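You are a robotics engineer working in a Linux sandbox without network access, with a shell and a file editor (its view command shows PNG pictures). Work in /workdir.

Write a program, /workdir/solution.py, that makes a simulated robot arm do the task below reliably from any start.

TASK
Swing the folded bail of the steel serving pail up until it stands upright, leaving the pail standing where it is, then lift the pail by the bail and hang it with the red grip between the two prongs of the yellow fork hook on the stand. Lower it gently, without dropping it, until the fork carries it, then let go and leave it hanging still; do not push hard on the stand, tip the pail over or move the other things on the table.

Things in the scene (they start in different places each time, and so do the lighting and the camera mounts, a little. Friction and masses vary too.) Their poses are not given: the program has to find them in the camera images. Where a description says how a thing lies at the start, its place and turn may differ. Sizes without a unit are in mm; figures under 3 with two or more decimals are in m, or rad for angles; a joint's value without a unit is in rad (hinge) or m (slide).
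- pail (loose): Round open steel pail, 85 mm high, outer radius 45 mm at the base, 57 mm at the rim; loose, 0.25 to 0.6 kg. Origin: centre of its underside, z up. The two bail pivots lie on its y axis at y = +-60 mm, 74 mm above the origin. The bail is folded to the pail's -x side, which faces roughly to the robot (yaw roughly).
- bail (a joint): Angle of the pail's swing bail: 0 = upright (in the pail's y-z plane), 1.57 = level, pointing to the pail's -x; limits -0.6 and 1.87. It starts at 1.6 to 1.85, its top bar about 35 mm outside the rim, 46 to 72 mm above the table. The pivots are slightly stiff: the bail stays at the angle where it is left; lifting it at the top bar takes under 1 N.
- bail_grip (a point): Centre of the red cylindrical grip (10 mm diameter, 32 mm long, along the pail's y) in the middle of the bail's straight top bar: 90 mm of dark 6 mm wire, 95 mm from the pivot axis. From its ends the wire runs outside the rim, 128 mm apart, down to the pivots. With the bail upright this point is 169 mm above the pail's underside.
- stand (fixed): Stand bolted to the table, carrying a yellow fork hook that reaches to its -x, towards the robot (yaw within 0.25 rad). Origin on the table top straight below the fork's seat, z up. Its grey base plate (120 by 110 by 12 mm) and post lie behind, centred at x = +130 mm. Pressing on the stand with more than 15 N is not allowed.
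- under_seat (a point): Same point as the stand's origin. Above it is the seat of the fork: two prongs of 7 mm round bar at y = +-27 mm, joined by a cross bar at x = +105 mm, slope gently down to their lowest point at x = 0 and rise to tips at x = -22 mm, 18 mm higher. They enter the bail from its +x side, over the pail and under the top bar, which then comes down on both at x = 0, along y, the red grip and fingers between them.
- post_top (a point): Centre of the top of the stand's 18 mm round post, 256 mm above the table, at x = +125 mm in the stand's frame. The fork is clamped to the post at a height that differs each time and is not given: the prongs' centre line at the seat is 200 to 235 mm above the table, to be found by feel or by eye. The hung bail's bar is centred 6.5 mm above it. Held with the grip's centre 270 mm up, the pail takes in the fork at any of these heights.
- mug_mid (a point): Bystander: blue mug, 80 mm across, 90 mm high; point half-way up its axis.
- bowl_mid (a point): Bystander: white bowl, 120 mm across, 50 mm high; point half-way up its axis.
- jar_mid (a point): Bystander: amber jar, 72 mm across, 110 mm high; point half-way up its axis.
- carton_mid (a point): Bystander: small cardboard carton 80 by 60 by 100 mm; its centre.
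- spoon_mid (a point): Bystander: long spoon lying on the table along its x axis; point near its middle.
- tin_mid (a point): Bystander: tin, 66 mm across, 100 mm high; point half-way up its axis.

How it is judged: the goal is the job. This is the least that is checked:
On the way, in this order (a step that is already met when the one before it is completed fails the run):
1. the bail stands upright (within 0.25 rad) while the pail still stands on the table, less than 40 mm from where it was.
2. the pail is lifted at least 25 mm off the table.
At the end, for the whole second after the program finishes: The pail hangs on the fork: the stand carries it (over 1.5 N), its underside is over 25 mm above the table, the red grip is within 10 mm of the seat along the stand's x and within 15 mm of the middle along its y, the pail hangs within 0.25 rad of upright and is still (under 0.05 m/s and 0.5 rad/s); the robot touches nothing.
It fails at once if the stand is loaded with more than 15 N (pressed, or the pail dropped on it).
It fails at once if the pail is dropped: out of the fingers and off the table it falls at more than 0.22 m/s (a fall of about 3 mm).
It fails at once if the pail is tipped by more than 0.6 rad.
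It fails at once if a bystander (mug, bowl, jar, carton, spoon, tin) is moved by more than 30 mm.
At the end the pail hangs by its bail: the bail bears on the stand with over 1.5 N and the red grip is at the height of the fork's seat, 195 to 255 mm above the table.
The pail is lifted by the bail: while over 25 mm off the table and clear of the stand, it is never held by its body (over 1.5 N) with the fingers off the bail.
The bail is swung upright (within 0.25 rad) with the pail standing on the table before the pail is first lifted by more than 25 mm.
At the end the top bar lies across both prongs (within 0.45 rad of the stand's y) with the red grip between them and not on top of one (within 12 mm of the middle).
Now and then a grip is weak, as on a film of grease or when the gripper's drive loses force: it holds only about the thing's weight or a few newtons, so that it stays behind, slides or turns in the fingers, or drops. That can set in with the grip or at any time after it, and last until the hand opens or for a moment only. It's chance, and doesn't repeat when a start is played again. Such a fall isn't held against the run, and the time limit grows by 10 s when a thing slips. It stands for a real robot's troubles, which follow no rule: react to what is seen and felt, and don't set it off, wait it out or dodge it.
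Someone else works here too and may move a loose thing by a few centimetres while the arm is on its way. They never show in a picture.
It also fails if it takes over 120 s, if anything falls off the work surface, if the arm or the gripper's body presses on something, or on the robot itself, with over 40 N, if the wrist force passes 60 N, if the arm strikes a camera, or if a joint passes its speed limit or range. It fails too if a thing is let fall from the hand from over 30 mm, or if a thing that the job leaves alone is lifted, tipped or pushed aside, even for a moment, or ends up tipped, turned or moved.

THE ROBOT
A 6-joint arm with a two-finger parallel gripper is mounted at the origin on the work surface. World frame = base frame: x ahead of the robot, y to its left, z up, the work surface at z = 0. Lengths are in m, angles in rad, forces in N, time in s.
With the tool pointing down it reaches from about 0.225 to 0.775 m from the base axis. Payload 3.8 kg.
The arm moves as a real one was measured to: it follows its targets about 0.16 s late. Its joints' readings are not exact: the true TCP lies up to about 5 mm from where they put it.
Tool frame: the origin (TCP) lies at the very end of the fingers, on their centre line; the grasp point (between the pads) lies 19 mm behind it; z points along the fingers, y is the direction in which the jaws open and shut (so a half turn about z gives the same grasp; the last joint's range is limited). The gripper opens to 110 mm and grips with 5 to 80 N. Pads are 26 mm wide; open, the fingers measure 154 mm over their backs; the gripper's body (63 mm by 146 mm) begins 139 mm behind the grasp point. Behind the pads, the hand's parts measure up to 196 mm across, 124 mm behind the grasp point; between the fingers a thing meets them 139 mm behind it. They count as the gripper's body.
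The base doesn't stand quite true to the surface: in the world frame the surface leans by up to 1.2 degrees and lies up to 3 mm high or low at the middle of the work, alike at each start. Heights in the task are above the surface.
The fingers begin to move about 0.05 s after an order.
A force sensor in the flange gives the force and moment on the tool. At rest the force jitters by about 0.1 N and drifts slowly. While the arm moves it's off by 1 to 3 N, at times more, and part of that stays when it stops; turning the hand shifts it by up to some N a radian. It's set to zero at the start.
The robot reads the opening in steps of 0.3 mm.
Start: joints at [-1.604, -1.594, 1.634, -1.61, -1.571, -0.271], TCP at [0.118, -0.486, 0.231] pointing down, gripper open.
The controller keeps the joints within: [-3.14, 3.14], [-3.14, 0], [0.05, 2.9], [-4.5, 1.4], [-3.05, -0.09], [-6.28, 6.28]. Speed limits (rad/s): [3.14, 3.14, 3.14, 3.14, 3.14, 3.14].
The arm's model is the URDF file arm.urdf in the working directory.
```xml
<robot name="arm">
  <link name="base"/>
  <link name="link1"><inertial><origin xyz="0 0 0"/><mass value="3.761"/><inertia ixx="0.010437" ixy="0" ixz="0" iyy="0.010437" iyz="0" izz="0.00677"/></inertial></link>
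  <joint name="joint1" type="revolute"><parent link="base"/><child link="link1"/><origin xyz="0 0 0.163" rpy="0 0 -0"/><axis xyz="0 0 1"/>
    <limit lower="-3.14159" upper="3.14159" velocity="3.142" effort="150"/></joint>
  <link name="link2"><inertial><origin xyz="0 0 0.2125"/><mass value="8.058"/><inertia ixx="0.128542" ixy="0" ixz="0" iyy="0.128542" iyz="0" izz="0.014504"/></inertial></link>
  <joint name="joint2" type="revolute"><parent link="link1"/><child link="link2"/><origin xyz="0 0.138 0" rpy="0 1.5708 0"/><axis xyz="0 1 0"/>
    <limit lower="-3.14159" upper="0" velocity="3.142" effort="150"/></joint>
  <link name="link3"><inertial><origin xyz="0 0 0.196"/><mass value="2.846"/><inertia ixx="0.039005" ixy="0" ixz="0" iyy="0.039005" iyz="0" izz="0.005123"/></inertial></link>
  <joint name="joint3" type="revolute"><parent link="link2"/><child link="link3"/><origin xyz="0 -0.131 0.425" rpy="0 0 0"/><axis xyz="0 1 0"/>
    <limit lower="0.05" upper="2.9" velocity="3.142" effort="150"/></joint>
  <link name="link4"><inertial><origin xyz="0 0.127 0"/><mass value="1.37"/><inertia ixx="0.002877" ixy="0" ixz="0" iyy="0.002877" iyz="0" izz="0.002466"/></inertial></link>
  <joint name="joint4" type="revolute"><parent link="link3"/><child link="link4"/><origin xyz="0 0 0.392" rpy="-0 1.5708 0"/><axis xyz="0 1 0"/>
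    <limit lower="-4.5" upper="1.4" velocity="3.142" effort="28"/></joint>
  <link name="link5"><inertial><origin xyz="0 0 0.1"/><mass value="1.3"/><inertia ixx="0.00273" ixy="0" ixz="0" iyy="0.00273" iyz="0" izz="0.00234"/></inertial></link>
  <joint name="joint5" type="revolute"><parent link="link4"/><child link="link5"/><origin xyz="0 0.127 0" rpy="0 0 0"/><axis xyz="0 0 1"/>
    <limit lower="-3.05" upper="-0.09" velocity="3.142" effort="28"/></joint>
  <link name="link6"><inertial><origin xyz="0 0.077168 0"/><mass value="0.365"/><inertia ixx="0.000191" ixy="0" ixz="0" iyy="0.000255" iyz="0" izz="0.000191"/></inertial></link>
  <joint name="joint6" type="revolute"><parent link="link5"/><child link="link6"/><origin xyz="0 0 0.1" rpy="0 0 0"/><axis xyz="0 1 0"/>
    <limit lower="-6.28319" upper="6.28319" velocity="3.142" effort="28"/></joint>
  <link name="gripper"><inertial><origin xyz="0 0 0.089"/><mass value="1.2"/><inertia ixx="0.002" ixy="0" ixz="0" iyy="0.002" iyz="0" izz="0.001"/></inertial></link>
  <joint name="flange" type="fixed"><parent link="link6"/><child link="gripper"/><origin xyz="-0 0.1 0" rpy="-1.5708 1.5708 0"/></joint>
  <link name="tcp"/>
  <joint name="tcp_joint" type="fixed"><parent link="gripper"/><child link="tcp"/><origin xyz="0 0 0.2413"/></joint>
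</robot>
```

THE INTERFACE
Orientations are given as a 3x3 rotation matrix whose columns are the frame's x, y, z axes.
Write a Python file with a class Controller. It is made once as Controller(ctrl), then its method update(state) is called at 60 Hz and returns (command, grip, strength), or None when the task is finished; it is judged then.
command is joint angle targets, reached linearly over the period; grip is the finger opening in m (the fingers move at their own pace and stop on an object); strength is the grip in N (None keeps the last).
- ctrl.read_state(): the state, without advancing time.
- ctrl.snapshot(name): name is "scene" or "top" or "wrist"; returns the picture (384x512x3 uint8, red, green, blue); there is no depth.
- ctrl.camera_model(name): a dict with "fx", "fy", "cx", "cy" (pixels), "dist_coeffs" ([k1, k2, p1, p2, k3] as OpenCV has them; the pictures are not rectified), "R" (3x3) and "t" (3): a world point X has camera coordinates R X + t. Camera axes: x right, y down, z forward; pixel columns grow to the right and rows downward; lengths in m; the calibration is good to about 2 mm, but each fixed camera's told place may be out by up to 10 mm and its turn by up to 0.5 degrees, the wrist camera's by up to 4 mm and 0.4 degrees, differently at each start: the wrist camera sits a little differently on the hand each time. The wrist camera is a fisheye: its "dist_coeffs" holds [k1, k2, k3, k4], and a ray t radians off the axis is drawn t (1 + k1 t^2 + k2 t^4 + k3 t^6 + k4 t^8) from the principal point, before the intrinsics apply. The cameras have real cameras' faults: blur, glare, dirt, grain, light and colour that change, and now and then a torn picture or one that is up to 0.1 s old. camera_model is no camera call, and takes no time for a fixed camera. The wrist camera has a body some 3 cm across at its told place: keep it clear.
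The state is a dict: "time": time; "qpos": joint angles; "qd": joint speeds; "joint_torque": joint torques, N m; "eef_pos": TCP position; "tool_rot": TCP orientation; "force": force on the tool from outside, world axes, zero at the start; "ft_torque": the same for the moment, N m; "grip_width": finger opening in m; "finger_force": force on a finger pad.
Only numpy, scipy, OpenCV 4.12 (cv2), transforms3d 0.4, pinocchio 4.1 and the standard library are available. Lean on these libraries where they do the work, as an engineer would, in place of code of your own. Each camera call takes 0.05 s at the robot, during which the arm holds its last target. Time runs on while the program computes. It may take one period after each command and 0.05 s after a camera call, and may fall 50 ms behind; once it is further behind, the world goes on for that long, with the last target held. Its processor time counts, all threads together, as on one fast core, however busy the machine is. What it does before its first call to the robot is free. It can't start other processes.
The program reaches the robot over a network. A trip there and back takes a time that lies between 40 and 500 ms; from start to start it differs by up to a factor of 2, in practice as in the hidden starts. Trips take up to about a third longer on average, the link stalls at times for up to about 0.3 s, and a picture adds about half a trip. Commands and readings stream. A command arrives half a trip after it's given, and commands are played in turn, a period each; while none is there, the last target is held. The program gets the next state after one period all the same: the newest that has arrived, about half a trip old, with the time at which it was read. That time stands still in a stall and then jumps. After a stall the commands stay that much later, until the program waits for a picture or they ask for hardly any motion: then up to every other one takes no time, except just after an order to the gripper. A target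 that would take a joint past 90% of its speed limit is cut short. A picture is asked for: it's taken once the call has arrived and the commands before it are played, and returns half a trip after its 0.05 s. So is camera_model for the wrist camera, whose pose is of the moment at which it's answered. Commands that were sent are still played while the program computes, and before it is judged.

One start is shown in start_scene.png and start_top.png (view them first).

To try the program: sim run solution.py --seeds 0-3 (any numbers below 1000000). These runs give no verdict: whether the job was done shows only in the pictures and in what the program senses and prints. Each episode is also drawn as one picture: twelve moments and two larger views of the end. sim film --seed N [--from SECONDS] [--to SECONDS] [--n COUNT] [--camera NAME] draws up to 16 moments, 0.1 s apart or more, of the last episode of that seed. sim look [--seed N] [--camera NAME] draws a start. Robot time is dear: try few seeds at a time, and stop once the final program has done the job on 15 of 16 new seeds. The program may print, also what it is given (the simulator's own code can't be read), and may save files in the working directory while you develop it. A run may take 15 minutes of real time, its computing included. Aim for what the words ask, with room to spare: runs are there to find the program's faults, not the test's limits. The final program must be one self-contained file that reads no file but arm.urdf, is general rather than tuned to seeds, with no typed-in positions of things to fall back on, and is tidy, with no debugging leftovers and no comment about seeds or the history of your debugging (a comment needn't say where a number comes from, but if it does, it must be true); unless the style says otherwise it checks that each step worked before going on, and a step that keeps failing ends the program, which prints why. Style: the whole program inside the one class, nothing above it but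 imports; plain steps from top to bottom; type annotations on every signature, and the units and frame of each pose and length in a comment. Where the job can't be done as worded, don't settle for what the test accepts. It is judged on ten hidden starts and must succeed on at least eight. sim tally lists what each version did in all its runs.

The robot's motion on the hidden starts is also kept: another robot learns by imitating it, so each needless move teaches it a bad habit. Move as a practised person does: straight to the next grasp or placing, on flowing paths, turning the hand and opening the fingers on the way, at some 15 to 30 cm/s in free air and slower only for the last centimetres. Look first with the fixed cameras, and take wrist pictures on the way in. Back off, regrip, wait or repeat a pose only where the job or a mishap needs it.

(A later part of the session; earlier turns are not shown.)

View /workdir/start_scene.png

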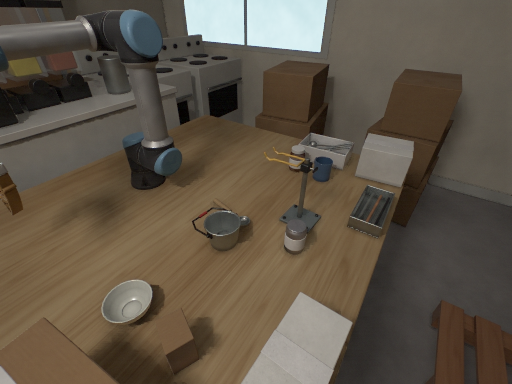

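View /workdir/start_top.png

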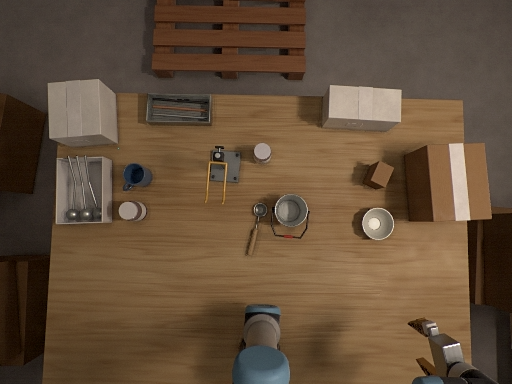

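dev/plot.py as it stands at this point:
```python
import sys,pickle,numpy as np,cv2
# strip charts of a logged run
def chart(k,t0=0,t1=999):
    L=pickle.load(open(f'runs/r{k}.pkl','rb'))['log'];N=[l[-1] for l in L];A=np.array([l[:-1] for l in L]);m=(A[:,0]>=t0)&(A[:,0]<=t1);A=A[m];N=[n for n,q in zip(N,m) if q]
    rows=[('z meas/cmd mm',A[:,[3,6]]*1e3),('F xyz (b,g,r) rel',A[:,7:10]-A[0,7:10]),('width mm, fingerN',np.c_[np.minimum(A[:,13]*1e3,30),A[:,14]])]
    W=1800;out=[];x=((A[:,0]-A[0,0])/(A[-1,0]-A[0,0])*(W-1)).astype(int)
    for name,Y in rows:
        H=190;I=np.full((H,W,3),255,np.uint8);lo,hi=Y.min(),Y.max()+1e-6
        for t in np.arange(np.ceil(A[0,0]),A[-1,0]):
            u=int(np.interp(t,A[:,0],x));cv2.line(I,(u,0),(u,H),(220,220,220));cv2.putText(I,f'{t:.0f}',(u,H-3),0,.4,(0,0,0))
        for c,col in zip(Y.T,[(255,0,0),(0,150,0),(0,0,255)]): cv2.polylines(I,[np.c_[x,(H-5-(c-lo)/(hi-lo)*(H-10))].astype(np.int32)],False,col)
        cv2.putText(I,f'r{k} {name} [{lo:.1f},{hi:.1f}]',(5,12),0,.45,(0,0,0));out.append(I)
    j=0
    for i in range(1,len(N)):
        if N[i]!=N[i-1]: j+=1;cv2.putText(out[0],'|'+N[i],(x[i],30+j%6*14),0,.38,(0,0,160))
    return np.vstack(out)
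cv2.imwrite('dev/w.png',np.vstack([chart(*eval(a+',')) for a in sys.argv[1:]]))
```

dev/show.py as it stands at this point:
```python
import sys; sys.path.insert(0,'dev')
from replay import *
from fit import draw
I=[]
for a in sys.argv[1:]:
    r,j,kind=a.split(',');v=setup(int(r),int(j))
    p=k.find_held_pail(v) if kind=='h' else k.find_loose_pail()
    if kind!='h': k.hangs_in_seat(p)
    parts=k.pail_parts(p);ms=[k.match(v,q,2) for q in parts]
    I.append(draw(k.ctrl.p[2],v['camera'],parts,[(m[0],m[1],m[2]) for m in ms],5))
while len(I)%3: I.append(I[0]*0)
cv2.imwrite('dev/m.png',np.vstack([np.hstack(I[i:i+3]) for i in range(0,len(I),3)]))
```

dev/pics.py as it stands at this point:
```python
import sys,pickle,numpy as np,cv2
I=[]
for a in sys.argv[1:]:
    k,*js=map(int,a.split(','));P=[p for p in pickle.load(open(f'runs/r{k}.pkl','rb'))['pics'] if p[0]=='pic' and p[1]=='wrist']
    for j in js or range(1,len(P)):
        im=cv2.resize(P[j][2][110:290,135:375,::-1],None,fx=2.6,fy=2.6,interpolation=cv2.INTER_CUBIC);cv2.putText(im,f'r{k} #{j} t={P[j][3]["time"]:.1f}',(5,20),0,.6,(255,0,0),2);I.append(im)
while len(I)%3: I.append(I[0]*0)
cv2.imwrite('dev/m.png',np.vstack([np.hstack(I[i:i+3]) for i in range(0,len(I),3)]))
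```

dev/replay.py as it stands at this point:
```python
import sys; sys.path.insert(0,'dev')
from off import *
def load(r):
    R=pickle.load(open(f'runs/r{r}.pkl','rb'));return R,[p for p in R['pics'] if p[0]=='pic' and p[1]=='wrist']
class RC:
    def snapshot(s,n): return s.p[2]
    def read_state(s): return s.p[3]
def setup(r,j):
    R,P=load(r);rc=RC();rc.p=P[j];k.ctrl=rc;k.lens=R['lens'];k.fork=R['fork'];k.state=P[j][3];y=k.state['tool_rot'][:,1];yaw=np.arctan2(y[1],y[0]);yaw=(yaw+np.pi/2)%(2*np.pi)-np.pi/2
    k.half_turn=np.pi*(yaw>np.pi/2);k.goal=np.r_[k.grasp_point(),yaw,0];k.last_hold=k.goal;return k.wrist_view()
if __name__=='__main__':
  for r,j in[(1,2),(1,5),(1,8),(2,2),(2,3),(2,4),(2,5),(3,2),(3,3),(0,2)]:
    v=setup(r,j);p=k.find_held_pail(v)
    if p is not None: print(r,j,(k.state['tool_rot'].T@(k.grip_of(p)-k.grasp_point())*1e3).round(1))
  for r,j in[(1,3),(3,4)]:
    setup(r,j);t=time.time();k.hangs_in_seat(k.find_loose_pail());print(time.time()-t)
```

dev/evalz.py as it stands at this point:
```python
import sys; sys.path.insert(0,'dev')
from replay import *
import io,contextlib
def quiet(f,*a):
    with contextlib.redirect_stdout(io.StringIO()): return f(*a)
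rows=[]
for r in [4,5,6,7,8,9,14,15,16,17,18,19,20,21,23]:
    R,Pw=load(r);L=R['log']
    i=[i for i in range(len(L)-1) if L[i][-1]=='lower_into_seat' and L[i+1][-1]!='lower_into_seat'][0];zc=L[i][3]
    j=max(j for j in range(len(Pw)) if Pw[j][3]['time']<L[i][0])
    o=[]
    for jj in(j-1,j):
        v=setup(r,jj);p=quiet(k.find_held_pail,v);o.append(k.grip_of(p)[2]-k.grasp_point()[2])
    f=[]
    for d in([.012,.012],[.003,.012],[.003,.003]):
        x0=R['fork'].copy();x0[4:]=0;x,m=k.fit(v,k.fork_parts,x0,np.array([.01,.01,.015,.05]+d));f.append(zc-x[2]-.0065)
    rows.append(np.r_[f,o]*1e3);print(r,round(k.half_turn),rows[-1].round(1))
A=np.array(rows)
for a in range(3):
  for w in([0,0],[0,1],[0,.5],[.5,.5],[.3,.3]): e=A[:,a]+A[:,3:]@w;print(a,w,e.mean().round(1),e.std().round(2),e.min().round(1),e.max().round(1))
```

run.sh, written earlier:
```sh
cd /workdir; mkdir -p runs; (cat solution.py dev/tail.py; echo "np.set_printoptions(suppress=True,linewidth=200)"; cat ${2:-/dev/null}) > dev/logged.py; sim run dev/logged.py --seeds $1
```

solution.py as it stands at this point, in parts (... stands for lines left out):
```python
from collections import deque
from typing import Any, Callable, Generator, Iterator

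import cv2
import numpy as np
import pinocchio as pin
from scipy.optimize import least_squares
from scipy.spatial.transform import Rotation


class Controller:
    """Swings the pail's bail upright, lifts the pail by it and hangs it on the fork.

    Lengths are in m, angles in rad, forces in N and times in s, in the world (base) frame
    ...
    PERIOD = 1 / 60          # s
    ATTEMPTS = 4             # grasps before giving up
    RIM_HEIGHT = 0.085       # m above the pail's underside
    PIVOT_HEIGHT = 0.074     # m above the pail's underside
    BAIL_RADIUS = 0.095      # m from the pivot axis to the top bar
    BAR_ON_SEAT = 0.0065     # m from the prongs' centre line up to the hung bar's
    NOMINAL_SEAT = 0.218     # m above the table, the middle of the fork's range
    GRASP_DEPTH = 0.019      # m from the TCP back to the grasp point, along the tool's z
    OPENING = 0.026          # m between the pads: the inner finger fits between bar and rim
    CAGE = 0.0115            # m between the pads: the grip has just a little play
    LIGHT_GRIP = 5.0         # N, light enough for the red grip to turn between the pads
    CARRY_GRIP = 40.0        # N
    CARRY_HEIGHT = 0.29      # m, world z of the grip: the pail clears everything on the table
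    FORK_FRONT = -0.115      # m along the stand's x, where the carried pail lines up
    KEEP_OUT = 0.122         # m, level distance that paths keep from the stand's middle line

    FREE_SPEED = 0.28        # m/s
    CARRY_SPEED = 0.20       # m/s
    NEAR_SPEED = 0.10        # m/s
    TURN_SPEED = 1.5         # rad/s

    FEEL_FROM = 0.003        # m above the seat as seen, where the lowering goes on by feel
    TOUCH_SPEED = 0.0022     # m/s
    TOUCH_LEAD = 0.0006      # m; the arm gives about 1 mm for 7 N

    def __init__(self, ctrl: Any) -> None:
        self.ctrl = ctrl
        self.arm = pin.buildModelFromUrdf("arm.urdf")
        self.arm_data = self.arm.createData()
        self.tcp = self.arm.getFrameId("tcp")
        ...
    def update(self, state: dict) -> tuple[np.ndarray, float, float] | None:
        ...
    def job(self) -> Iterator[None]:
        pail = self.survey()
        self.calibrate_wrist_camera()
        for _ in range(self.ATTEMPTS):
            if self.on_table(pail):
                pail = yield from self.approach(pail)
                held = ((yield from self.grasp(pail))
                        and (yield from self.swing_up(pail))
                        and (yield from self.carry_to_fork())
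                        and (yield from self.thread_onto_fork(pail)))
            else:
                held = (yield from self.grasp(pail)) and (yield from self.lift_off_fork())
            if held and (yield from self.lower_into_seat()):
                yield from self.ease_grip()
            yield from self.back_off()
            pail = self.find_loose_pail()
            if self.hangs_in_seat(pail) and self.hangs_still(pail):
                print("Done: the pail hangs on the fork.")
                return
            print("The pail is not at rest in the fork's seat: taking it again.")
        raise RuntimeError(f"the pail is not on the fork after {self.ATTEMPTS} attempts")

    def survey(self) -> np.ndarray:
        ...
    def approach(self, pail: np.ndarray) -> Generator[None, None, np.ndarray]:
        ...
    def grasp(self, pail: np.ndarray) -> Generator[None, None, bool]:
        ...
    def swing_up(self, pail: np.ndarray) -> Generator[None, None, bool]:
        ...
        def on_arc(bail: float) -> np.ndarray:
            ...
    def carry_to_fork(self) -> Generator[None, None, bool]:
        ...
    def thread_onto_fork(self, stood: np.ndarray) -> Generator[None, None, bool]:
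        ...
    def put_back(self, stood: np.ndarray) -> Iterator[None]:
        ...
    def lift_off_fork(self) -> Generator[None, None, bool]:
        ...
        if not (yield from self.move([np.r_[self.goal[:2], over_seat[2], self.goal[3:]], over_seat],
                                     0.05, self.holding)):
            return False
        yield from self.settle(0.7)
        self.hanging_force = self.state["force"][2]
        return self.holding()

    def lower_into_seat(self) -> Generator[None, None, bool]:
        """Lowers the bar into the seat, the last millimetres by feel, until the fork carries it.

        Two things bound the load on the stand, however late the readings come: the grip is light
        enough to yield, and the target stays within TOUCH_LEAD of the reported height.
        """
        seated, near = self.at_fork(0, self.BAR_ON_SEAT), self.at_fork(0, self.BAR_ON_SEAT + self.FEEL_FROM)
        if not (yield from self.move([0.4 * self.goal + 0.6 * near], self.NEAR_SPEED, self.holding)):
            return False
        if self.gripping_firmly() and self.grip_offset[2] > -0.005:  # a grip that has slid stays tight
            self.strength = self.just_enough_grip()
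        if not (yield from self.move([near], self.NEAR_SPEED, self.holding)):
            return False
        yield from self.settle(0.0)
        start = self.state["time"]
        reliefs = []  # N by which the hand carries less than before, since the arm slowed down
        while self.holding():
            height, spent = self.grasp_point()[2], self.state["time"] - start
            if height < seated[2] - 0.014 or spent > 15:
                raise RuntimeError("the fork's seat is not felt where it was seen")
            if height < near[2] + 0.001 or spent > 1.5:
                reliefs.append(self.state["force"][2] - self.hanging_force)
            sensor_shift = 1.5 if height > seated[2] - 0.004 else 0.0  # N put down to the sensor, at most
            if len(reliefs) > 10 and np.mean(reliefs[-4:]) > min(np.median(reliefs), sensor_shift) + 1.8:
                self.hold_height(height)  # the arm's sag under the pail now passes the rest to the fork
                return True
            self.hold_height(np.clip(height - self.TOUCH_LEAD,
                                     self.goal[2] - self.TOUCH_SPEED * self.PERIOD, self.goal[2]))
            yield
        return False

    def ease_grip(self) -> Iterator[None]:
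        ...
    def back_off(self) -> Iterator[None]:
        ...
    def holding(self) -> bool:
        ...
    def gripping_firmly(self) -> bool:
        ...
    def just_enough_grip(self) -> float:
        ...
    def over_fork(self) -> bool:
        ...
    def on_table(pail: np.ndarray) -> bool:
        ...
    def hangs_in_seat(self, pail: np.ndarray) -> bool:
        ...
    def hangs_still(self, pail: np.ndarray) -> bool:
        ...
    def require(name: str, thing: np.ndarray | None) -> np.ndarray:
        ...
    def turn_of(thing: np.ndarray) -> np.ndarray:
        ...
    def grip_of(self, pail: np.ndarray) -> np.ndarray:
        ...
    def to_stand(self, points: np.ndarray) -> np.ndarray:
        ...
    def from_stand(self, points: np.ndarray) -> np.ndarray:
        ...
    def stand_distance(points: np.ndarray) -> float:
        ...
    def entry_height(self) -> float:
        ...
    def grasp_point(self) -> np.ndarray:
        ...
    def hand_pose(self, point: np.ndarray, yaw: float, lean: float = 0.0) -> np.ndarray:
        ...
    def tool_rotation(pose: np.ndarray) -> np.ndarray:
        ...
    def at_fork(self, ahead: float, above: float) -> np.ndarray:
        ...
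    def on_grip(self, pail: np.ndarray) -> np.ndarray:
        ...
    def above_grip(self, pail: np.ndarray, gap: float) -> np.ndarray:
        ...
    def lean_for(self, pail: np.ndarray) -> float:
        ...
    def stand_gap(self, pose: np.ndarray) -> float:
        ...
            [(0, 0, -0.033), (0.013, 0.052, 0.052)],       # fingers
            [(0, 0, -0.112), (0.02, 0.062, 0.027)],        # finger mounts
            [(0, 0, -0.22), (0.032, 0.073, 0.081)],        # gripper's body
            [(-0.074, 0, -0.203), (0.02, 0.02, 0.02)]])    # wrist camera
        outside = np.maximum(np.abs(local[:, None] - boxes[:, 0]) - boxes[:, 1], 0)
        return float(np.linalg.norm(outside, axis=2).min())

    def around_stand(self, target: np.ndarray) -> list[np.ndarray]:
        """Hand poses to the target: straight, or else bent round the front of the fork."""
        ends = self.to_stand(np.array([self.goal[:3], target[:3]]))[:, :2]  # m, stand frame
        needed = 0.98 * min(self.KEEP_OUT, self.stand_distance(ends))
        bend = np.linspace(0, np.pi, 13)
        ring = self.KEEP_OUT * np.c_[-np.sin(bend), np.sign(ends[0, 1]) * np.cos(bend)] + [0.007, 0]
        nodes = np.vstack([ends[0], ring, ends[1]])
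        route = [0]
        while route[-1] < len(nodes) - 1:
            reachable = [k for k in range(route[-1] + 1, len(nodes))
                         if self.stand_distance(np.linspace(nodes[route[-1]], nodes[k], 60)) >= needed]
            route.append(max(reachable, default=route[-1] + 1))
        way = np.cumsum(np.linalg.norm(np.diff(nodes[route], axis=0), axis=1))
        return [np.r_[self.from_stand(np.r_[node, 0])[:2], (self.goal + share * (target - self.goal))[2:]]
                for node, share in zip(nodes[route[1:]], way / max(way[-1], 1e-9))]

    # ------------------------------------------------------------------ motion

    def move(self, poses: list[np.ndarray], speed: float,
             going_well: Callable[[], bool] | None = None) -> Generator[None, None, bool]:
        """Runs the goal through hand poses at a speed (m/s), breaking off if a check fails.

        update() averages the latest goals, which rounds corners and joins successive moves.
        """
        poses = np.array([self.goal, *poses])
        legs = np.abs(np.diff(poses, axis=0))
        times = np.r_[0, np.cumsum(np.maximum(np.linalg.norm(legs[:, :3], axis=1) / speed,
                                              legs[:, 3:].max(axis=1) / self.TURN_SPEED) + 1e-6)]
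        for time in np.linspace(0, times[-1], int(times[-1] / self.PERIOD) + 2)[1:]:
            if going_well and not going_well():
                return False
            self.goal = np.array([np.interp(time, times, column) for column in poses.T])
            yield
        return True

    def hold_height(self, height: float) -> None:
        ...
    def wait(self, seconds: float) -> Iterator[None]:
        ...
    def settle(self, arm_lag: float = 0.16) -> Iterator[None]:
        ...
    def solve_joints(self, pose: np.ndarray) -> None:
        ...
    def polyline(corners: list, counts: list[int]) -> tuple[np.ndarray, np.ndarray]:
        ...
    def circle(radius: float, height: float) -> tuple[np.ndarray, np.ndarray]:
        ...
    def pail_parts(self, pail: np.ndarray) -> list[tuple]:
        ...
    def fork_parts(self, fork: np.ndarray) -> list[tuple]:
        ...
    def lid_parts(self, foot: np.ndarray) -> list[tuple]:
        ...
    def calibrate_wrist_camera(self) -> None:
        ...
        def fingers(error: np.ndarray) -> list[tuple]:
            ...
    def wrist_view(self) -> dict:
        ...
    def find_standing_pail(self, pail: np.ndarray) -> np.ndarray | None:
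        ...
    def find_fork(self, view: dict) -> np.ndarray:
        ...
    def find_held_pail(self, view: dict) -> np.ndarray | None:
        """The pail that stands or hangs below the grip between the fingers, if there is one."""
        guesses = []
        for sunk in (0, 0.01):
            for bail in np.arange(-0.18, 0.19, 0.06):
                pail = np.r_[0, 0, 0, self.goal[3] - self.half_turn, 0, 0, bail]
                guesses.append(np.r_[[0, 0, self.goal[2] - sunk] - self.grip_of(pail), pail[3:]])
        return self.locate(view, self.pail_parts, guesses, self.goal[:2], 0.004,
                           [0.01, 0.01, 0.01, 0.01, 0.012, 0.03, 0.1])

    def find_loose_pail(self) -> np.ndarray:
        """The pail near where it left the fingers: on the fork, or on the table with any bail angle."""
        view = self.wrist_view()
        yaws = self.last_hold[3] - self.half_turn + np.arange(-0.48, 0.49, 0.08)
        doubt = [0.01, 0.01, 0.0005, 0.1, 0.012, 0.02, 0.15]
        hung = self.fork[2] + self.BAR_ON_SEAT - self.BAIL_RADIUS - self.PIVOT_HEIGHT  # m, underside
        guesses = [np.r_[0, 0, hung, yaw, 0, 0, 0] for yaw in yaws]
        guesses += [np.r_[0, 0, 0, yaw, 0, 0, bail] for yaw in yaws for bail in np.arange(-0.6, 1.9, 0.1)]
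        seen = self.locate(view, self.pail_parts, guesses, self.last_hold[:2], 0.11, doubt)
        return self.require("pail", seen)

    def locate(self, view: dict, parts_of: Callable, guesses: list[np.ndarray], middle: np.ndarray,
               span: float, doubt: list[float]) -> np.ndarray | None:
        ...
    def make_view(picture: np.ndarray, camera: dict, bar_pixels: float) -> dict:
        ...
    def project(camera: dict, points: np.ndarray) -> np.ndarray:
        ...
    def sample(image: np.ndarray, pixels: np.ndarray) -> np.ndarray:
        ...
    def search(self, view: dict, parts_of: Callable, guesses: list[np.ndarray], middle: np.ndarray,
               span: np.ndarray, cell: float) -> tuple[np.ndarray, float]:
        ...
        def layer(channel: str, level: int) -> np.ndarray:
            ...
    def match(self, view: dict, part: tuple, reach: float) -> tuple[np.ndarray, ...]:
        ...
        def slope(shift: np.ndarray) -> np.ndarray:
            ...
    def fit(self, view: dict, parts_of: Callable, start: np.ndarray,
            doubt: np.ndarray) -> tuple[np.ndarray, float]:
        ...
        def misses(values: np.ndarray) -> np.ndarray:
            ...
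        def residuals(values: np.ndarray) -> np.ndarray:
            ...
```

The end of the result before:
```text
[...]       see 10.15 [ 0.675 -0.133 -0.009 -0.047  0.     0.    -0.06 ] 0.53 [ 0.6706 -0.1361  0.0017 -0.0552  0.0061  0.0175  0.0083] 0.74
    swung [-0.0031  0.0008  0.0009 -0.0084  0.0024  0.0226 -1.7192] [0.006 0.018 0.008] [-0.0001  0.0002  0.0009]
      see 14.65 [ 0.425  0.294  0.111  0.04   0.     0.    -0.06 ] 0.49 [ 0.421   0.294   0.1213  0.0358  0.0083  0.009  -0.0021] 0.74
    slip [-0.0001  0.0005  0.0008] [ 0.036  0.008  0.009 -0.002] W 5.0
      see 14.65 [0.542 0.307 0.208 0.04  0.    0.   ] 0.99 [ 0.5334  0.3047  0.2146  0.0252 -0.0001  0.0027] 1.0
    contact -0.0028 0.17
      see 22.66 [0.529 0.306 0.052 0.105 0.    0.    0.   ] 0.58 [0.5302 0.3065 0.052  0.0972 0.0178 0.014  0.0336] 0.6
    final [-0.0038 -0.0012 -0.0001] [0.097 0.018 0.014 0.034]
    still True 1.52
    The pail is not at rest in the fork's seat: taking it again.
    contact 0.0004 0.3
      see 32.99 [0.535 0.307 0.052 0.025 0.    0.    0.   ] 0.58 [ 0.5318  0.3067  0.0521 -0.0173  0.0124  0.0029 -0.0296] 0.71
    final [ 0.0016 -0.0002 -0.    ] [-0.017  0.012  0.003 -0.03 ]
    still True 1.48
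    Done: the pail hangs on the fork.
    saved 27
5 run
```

```bash
cd /workdir; python3 dev/plot.py 26,10,21; python3 dev/show.py 25,2,h 24,5,h 27,4,l; cp dev/m.png dev/m1.png;  python3 dev/pics.py 25,1 26,3,6; python3 -c "
import cv2,numpy as np
a=cv2.imread('dev/m1.png');b=cv2.imread('dev/m.png');cv2.imwrite('dev/m.png',np.vstack([a,b[:,:1860]]))"
```

View /workdir/dev/w.png

View /workdir/dev/m.png

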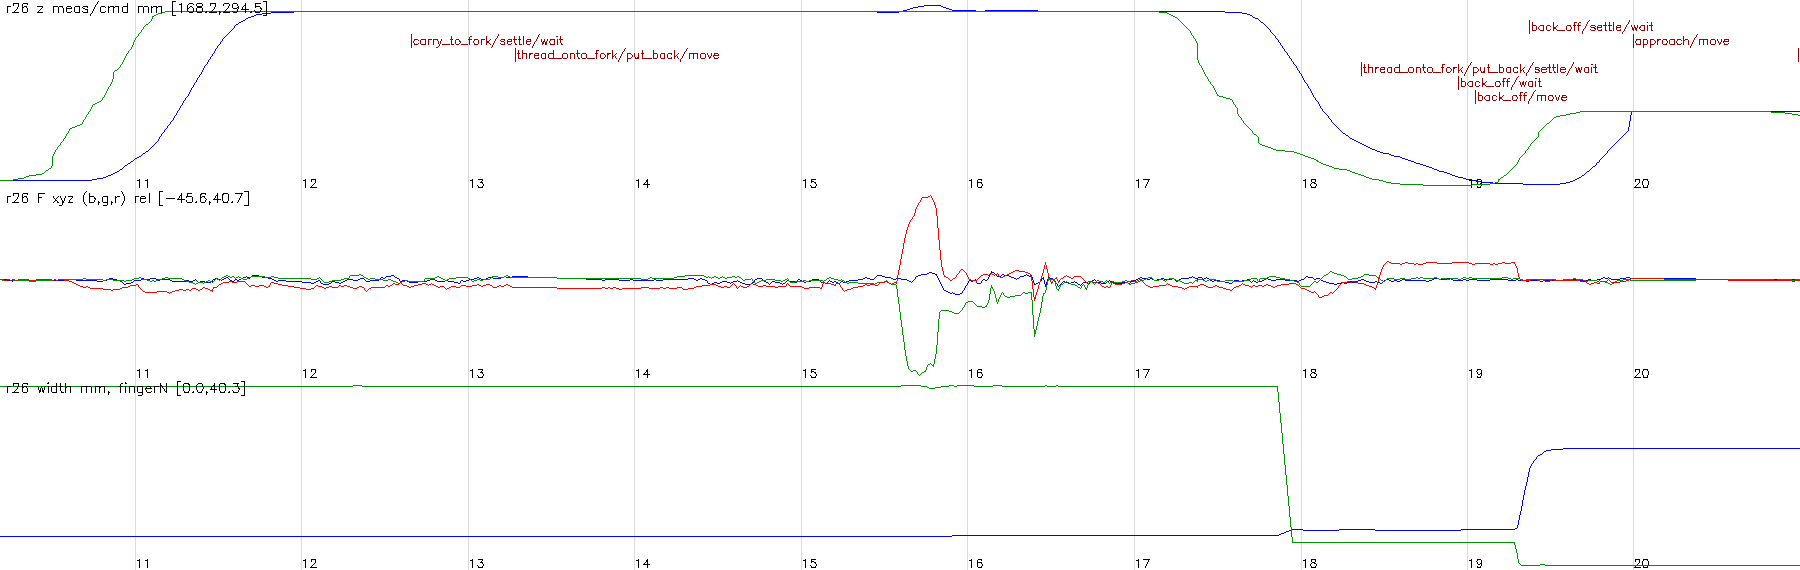

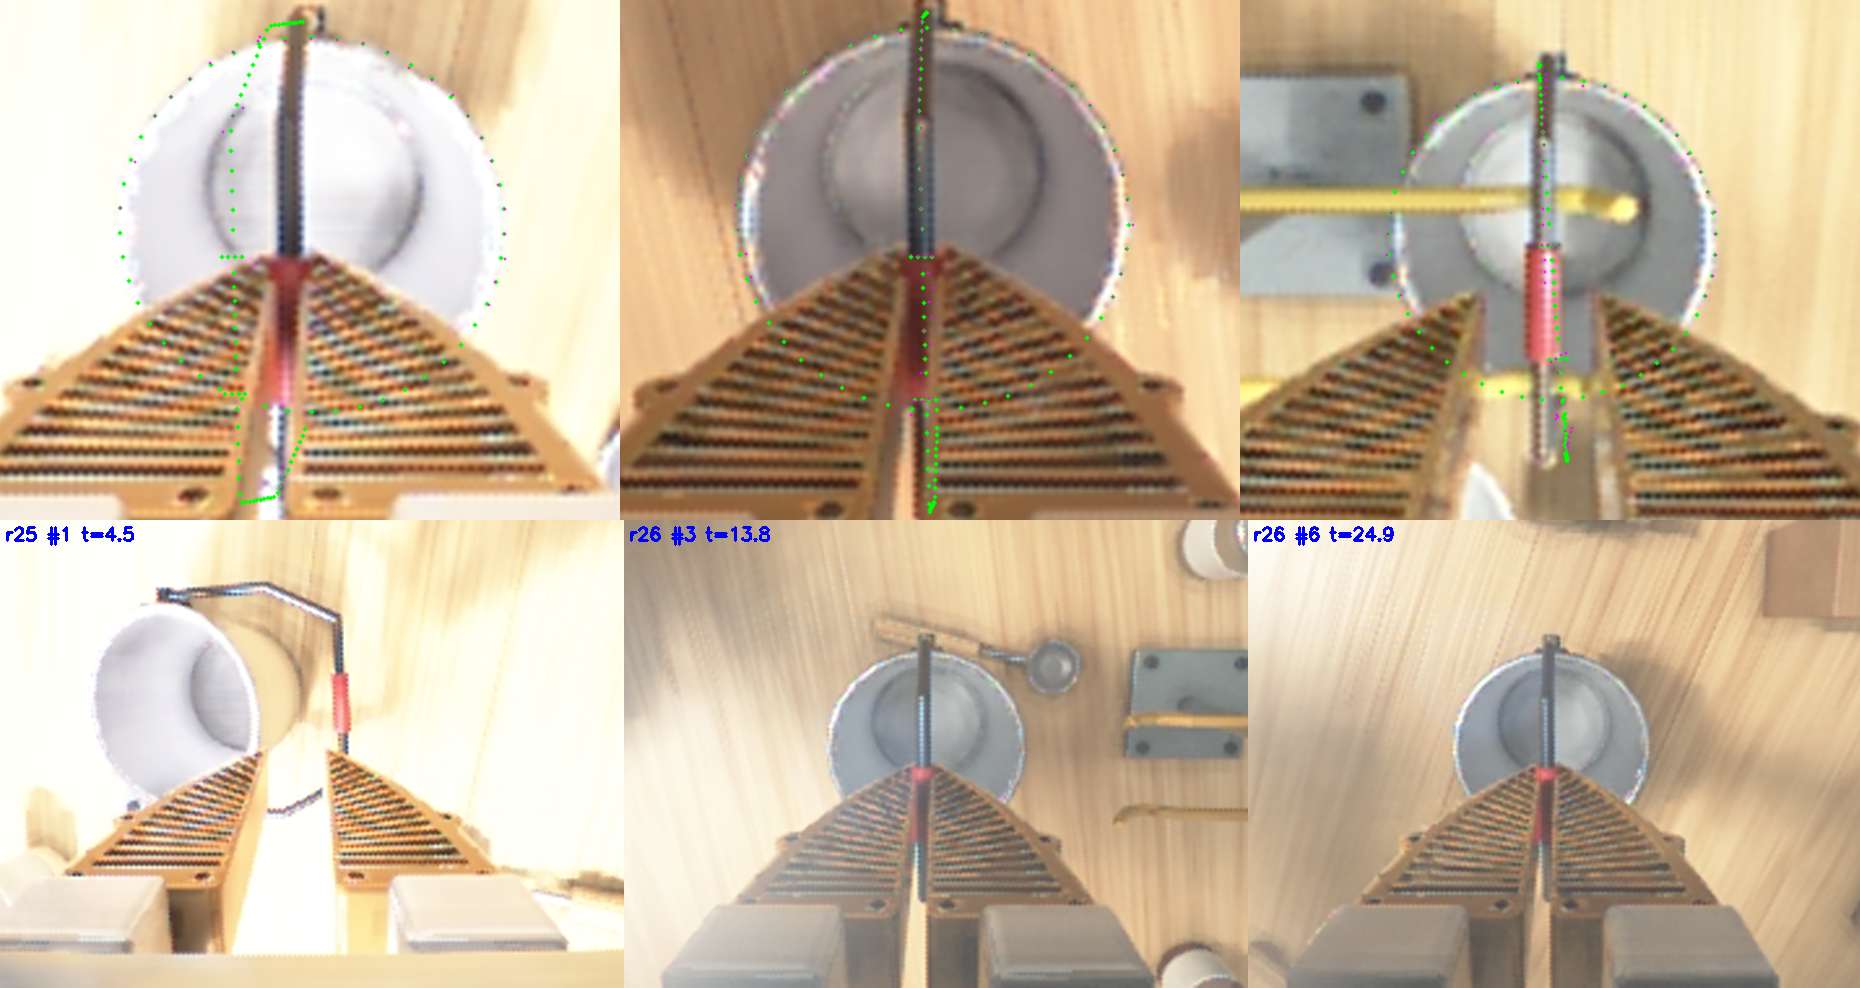

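```bash
cd /workdir; python3 - <<'E'
for f in('solution.py','dev/verbose.py'):
    s=open(f).read()
    def rep(a,b):
        global s
        assert a in s,a
        s=s.replace(a,b)
    a=s.index('    def around_stand(');b=s.index('    # ------------------------------------------------------------------ motion')
    s=s[:a]+'''    def around_stand(self, target: np.ndarray) -> list[np.ndarray]:
        """Hand poses to the target: straight, or else the shortest way round the front of the fork."""
        ends = self.to_stand(np.array([self.goal[:3], target[:3]]))[:, :2]  # m, stand's axes
        needed = 0.96 * min(self.KEEP_OUT, self.stand_distance(ends))
        if self.stand_distance(np.linspace(*ends, 60)) >= needed:
            return [target]
        bend = np.linspace(0, np.pi, 9)
        nodes = np.vstack([ends, self.KEEP_OUT * np.c_[-np.sin(bend), np.cos(bend)] + [0.007, 0]])
        lengths = np.array([[np.linalg.norm(a - b) + 1e-4
                             if self.stand_distance(np.linspace(a, b, 60)) >= needed else np.inf
                             for b in nodes] for a in nodes])
        to_go, next_node = dijkstra(lengths, indices=1, return_predecessors=True)
        if np.isinf(to_go[0]):
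            raise RuntimeError("there is no free way past the stand")
        poses, node = [], 0
        while node != 1:
            node = next_node[node]
            pose = target + (self.goal - target) * to_go[node] / to_go[0]
            poses.append(np.r_[self.from_stand(np.r_[nodes[node], 0])[:2], pose[2:]])
        return poses

'''+s[b:]
    rep("from scipy.spatial","from scipy.sparse.csgraph import dijkstra\nfrom scipy.spatial")
    a=s.index('        guesses = []\n        for sunk');b=s.index('    def find_loose_pail(')
    s=s[:a]+'''        def pail_from(hold: np.ndarray) -> np.ndarray:
            """The pail for a hold, which is a pail array that has the grip's centre as x, y, z."""
            return np.r_[2 * hold[:3] - self.grip_of(hold), hold[3:]]

        def parts_of(hold: np.ndarray) -> list[tuple]:
            return self.pail_parts(pail_from(hold))

        guesses = [np.r_[0, 0, self.goal[2] - sunk, self.goal[3] - self.half_turn, 0, 0, bail]
                   for sunk in (0, 0.01) for bail in np.arange(-0.18, 0.19, 0.06)]
        hold = self.locate(view, parts_of, guesses, self.goal[:2], 0.0,
                           [0.001, 0.001, 0.01, 0.005, 0.012, 0.03, 0.1])
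        return None if hold is None else pail_from(hold)

'''+s[b:]
    rep("guesses = [np.r_[0, 0, hung, yaw, 0, 0, 0] for yaw in yaws]","guesses = [np.r_[0, 0, hung, self.fork[3] + turn, 0, 0, 0] for turn in (0, -0.15, 0.15)]")
    rep("doubt = [0.01, 0.01, 0.0005, 0.1, 0.012, 0.02, 0.15]","doubt = [0.01, 0.01, 0.0005, 0.02, 0.012, 0.02, 0.15]")
    rep("FEEL_FROM = 0.003","FEEL_FROM = 0.004")
    rep('''            if going_well and not going_well():
                return False
''','''            if going_well and not going_well():
                self.goal = self.blend @ np.array(self.recent)
                self.recent.extend([self.goal] * len(self.blend))
                return False
''')
    rep("breaking off if a check fails","stopping at once if a check fails")
    rep('''        yield from self.settle(0.0)
        start =''','''        if not (yield from self.move([near], self.NEAR_SPEED, self.holding, len(self.blend))):
            return False
        start =''') if False else None
    open(f,'w').write(s)
E
cat > dev/t2.py <<'E'
import sys; sys.path.insert(0,'dev')
from replay import *
rng=np.random.default_rng(0);worst=1;tm=0;det=0
for i in range(1500):
    sg=rng.choice([-1,1]);k.fork=np.r_[rng.uniform(.46,.67),sg*rng.uniform(.04,.32),.218,rng.uniform(-.25,.25),0,0]
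    p=np.r_[rng.uniform(.48,.73),-sg*rng.uniform(.04,.29),.29,0,0];k.grip_offset=np.zeros(3);f=k.at_fork(-.115,.07)
    if k.stand_distance(k.to_stand(p[None,:3]))<.12: continue
    for a,b in((p,f),(f,p),(np.r_[.118,-.486,.25,0,0],p)):
        k.goal=a;t=time.time();W=np.array([a]+k.around_stand(b));tm=max(tm,time.time()-t);assert np.allclose(W[-1],b)
        worst=min(worst,min(k.stand_distance(k.to_stand(np.linspace(u[:3],v[:3],80))) for u,v in zip(W,W[1:])))
        det=max(det,np.linalg.norm(np.diff(W[:,:2],axis=0),axis=1).sum()/np.linalg.norm(a[:2]-b[:2]))
print('clearance',worst,'time',tm,'detour',det)
for r,j in[(25,2),(25,7),(25,8),(24,5),(24,6),(12,3),(4,2),(4,3),(15,2),(15,3),(21,3),(27,2),(27,3),(0,2)]:
    v=setup(r,j);p=k.find_held_pail(v)
    if p is None: print(r,j,None);continue
    print(r,j,(k.state['tool_rot'].T@(k.grip_of(p)-k.grasp_point())*1e3).round(1),p[4:].round(3),round(k.fit(v,k.pail_parts,p,np.full(7,1e-5))[1],2))
for r in[4,5,6,8,10,12,13,14,15,17,18,19,20,21,23,24,25,26,27]:
    setup(r,-1);p=k.find_loose_pail();print(r,(k.to_stand(k.grip_of(p))*1e3).round(1),round(p[3]-k.fork[3],3))
for r in[4,5,6,8,12,14,15,16,17,18,19,20,21,23,24,25,26,27]:
    L=load(r)[0]['log'];A=np.array([l[9] for l in L if l[-1].startswith(('lower_into_seat','ease'))][-130:]);print(round(A.max()-np.median(A[:30]),1),end=' ')
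E
python3 dev/t2.py; python3 dev/evalz.py | tail -10 | head -5
```

```text
1 [0, 0] -1.8 1.91 -5.5 0.7
1 [0, 1] -1.5 2.25 -6.3 2.6
1 [0, 0.5] -1.6 1.82 -5.8 0.8
1 [0.5, 0.5] -1.1 1.97 -5.6 2.8
1 [0.3, 0.3] -1.4 1.67 -5.5 0.8
Traceback (most recent call last):
  File "/workdir/dev/t2.py", line 9, in <module>
    k.goal=a;t=time.time();W=np.array([a]+k.around_stand(b));tm=max(tm,time.time()-t);assert np.allclose(W[-1],b)
                                          ~~~~~~~~~~~~~~^^^
  File "/workdir/solution.py", line 424, in around_stand
    raise RuntimeError("there is no free way past the stand")
RuntimeError: there is no free way past the stand
```

```bash
cd /workdir; python3 - <<'E'
for f in('solution.py','dev/verbose.py'):
    s=open(f).read()
    a='''        nodes = np.vstack([ends, self.KEEP_OUT * np.c_[-np.sin(bend), np.cos(bend)] + [0.007, 0]])
'''
    assert a in s
    s=s.replace(a,'''        front = self.KEEP_OUT * np.c_[-np.sin(bend), np.cos(bend)] + [0.007, 0]
        nodes = np.vstack([ends, front, [[0.2, self.KEEP_OUT], [0.2, -self.KEEP_OUT]]])
''')
    open(f,'w').write(s)
E
python3 dev/t2.py
```

```text
clearance 0.11711925785950203 time 0.005923271179199219 detour 1.1853453933559714
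25 2 [0.  0.4 1.1] [ 0.002  0.017 -0.021] 0.73
25 7 [-1.8 -1.2  3.7] [-0.013 -0.021 -0.264] 0.53
25 8 [0.5 0.5 2.8] [ 0.003  0.005 -0.007] 0.67
24 5 [-0.8 -0.1 -6.7] [-0.008 -0.016 -0.012] 0.82
24 6 [-0.3 -0.3 -6. ] [-0.007 -0.012 -0.006] 0.83
12 3 [-0.4  0.1 16. ] [-0.006 -0.006 -0.007] 0.82
4 2 [ 0.4  1.4 -5.6] [ 0.007 -0.013 -0.069] 0.72
4 3 [ 0.5  0.5 -5.2] [ 0.005  0.02  -0.023] 0.63
15 2 [-1.1 -0.7 -5.1] [-0.005 -0.006 -0.035] 0.85
15 3 [-0.1 -0.2 -0.2] [ 0.003  0.013 -0.011] 0.81
21 3 [-0.3  0.7  0.9] [-0.013  0.003 -0.014] 0.83
27 2 [ 0.2 -0.4 -1. ] [0.007 0.019 0.013] 0.86
27 3 [ 0.4 -0.3 -0.6] [0.01  0.015 0.005] 0.84
0 2 None
4 [-0.6 -0.8  6.5] -0.014
5 [-0.7  1.   6.4] -0.003
6 [-0.5 -0.7  6.5] 0.002
8 [0.2 1.9 6.6] 0.001
10 [-22.7   5.8 -56.7] 0.019
12 [-0.4  0.5  6.4] -0.004
13 [-0.2 -0.6  6.4] -0.007
14 [-0.5 -1.1  6.5] 0.001
15 [0.5 1.1 6.6] 0.005
17 [-0.4 -0.5  6.5] -0.009
18 [-0.3  0.6  6.7] -0.009
19 [-0.7 -0.7  6.6] -0.002
20 [-0.3  0.3  6.6] -0.008
21 [0.2 2.1 6.2] -0.004
23 [0.  1.4 6.4] 0.005
24 [0.9 1.4 6.4] 0.005
25 [ 0.4 -0.9  6.4] -0.006
26 [-0.4 -0.   6.7] -0.012
27 [-0.9  0.2  6.5] 0.011
5.5 6.2 6.1 7.4 4.6 4.6 3.8 4.9 4.4 4.5 4.2 5.2 4.9 4.4 4.6 3.9 5.2 5.1
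```

```bash
cd /workdir; sed -i 's/TOUCH_SPEED = 0.0022/TOUCH_SPEED = 0.0026/; s/TOUCH_LEAD = 0.0006/TOUCH_LEAD = 0.0007/' solution.py dev/verbose.py; bash dev/run.sh 26 dev/exp4.py | grep -v "survey\|drawn\|mount\|  see"; sim run solution.py --seeds 100-107
```

```text
seed 26: ran (35.51 s, 0.98 s of it while the program computed)
  peaks (forces smoothed over 0.04 s; joint_speed as a share of its limit): {'wrist_N': 8.37, 'joint_speed': 0.3}
  printed:
    PLAN ('putback',)
    swung [-0.002  -0.0003  0.0016 -0.0069 -0.0021  0.0132 -1.6172] [0.001 0.01  0.009] [-0.0009  0.0005  0.0016]
    final [-0.0209  0.3394 -0.0547] [ 0.355  0.008  0.005 -0.007]
    The pail is not at rest in the fork's seat: taking it again.
    swung [-0.0015 -0.0011 -0.001  -0.0065 -0.0039  0.0192  0.0327] [-0.002  0.019  0.023] [-0.0007 -0.0001 -0.001 ]
    slip [-0.0006 -0.0002 -0.0002] [-0.169  0.003  0.019  0.019] W 3.2
    contact 0.002 -0.04
    final [-0.0006 -0.0003  0.0003] [-0.175  0.002 -0.001  0.002]
    still True 1.16
    Done: the pail hangs on the fork.
    saved 28
1 run
seed 100: ran (22.76 s, 0.58 s of it while the program computed)
  peaks (forces smoothed over 0.04 s; joint_speed as a share of its limit): {'wrist_N': 3.98, 'joint_speed': 0.3}
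  printed:
    Done: the pail hangs on the fork.
seed 101: ran (23.16 s, 0.65 s of it while the program computed)
  peaks (forces smoothed over 0.04 s; joint_speed as a share of its limit): {'wrist_N': 6.76, 'joint_speed': 0.23}
  printed:
    Done: the pail hangs on the fork.
seed 102: ran (22.96 s, 0.52 s of it while the program computed)
  peaks (forces smoothed over 0.04 s; joint_speed as a share of its limit): {'wrist_N': 6.5, 'joint_speed': 0.34}; upsets: ['pail was moved 26 mm at 4.1 s']
  printed:
    Done: the pail hangs on the fork.
seed 103: ran (21.5 s, 0.63 s of it while the program computed)
  peaks (forces smoothed over 0.04 s; joint_speed as a share of its limit): {'wrist_N': 4.16, 'joint_speed': 0.19}; upsets: ['pail was moved 18 mm at 2.6 s']
  printed:
    Done: the pail hangs on the fork.
seed 104: ran (20.83 s, 0.59 s of it while the program computed)
  peaks (forces smoothed over 0.04 s; joint_speed as a share of its limit): {'wrist_N': 5.6, 'joint_speed': 0.32}
  printed:
    Done: the pail hangs on the fork.
seed 105: ran (23.52 s, 0.59 s of it while the program computed)
  peaks (forces smoothed over 0.04 s; joint_speed as a share of its limit): {'wrist_N': 5.73, 'joint_speed': 0.29}; upsets: ['pail was moved 29 mm at 5.0 s']
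  printed:
    Done: the pail hangs on the fork.
seed 106: ran (22.11 s, 0.6 s of it while the program computed)
  peaks (forces smoothed over 0.04 s; joint_speed as a share of its limit): {'wrist_N': 4.57, 'joint_speed': 0.28}
  printed:
    Done: the pail hangs on the fork.
seed 107: ran (23.72 s, 0.57 s of it while the program computed)
  peaks (forces smoothed over 0.04 s; joint_speed as a share of its limit): {'wrist_N': 7.09, 'joint_speed': 0.28}
  printed:
    Done: the pail hangs on the fork.
seed 100 drawn, picture: /workdir/pics/film_41_100.png
seed 101 drawn, picture: /workdir/pics/film_41_101.png
seed 102 drawn, picture: /workdir/pics/film_41_102.png
seed 103 drawn, picture: /workdir/pics/film_41_103.png
seed 104 drawn, picture: /workdir/pics/film_41_104.png
seed 105 drawn, picture: /workdir/pics/film_41_105.png
seed 106 drawn, picture: /workdir/pics/film_41_106.png
seed 107 drawn, picture: /workdir/pics/film_41_107.png
8 run
```

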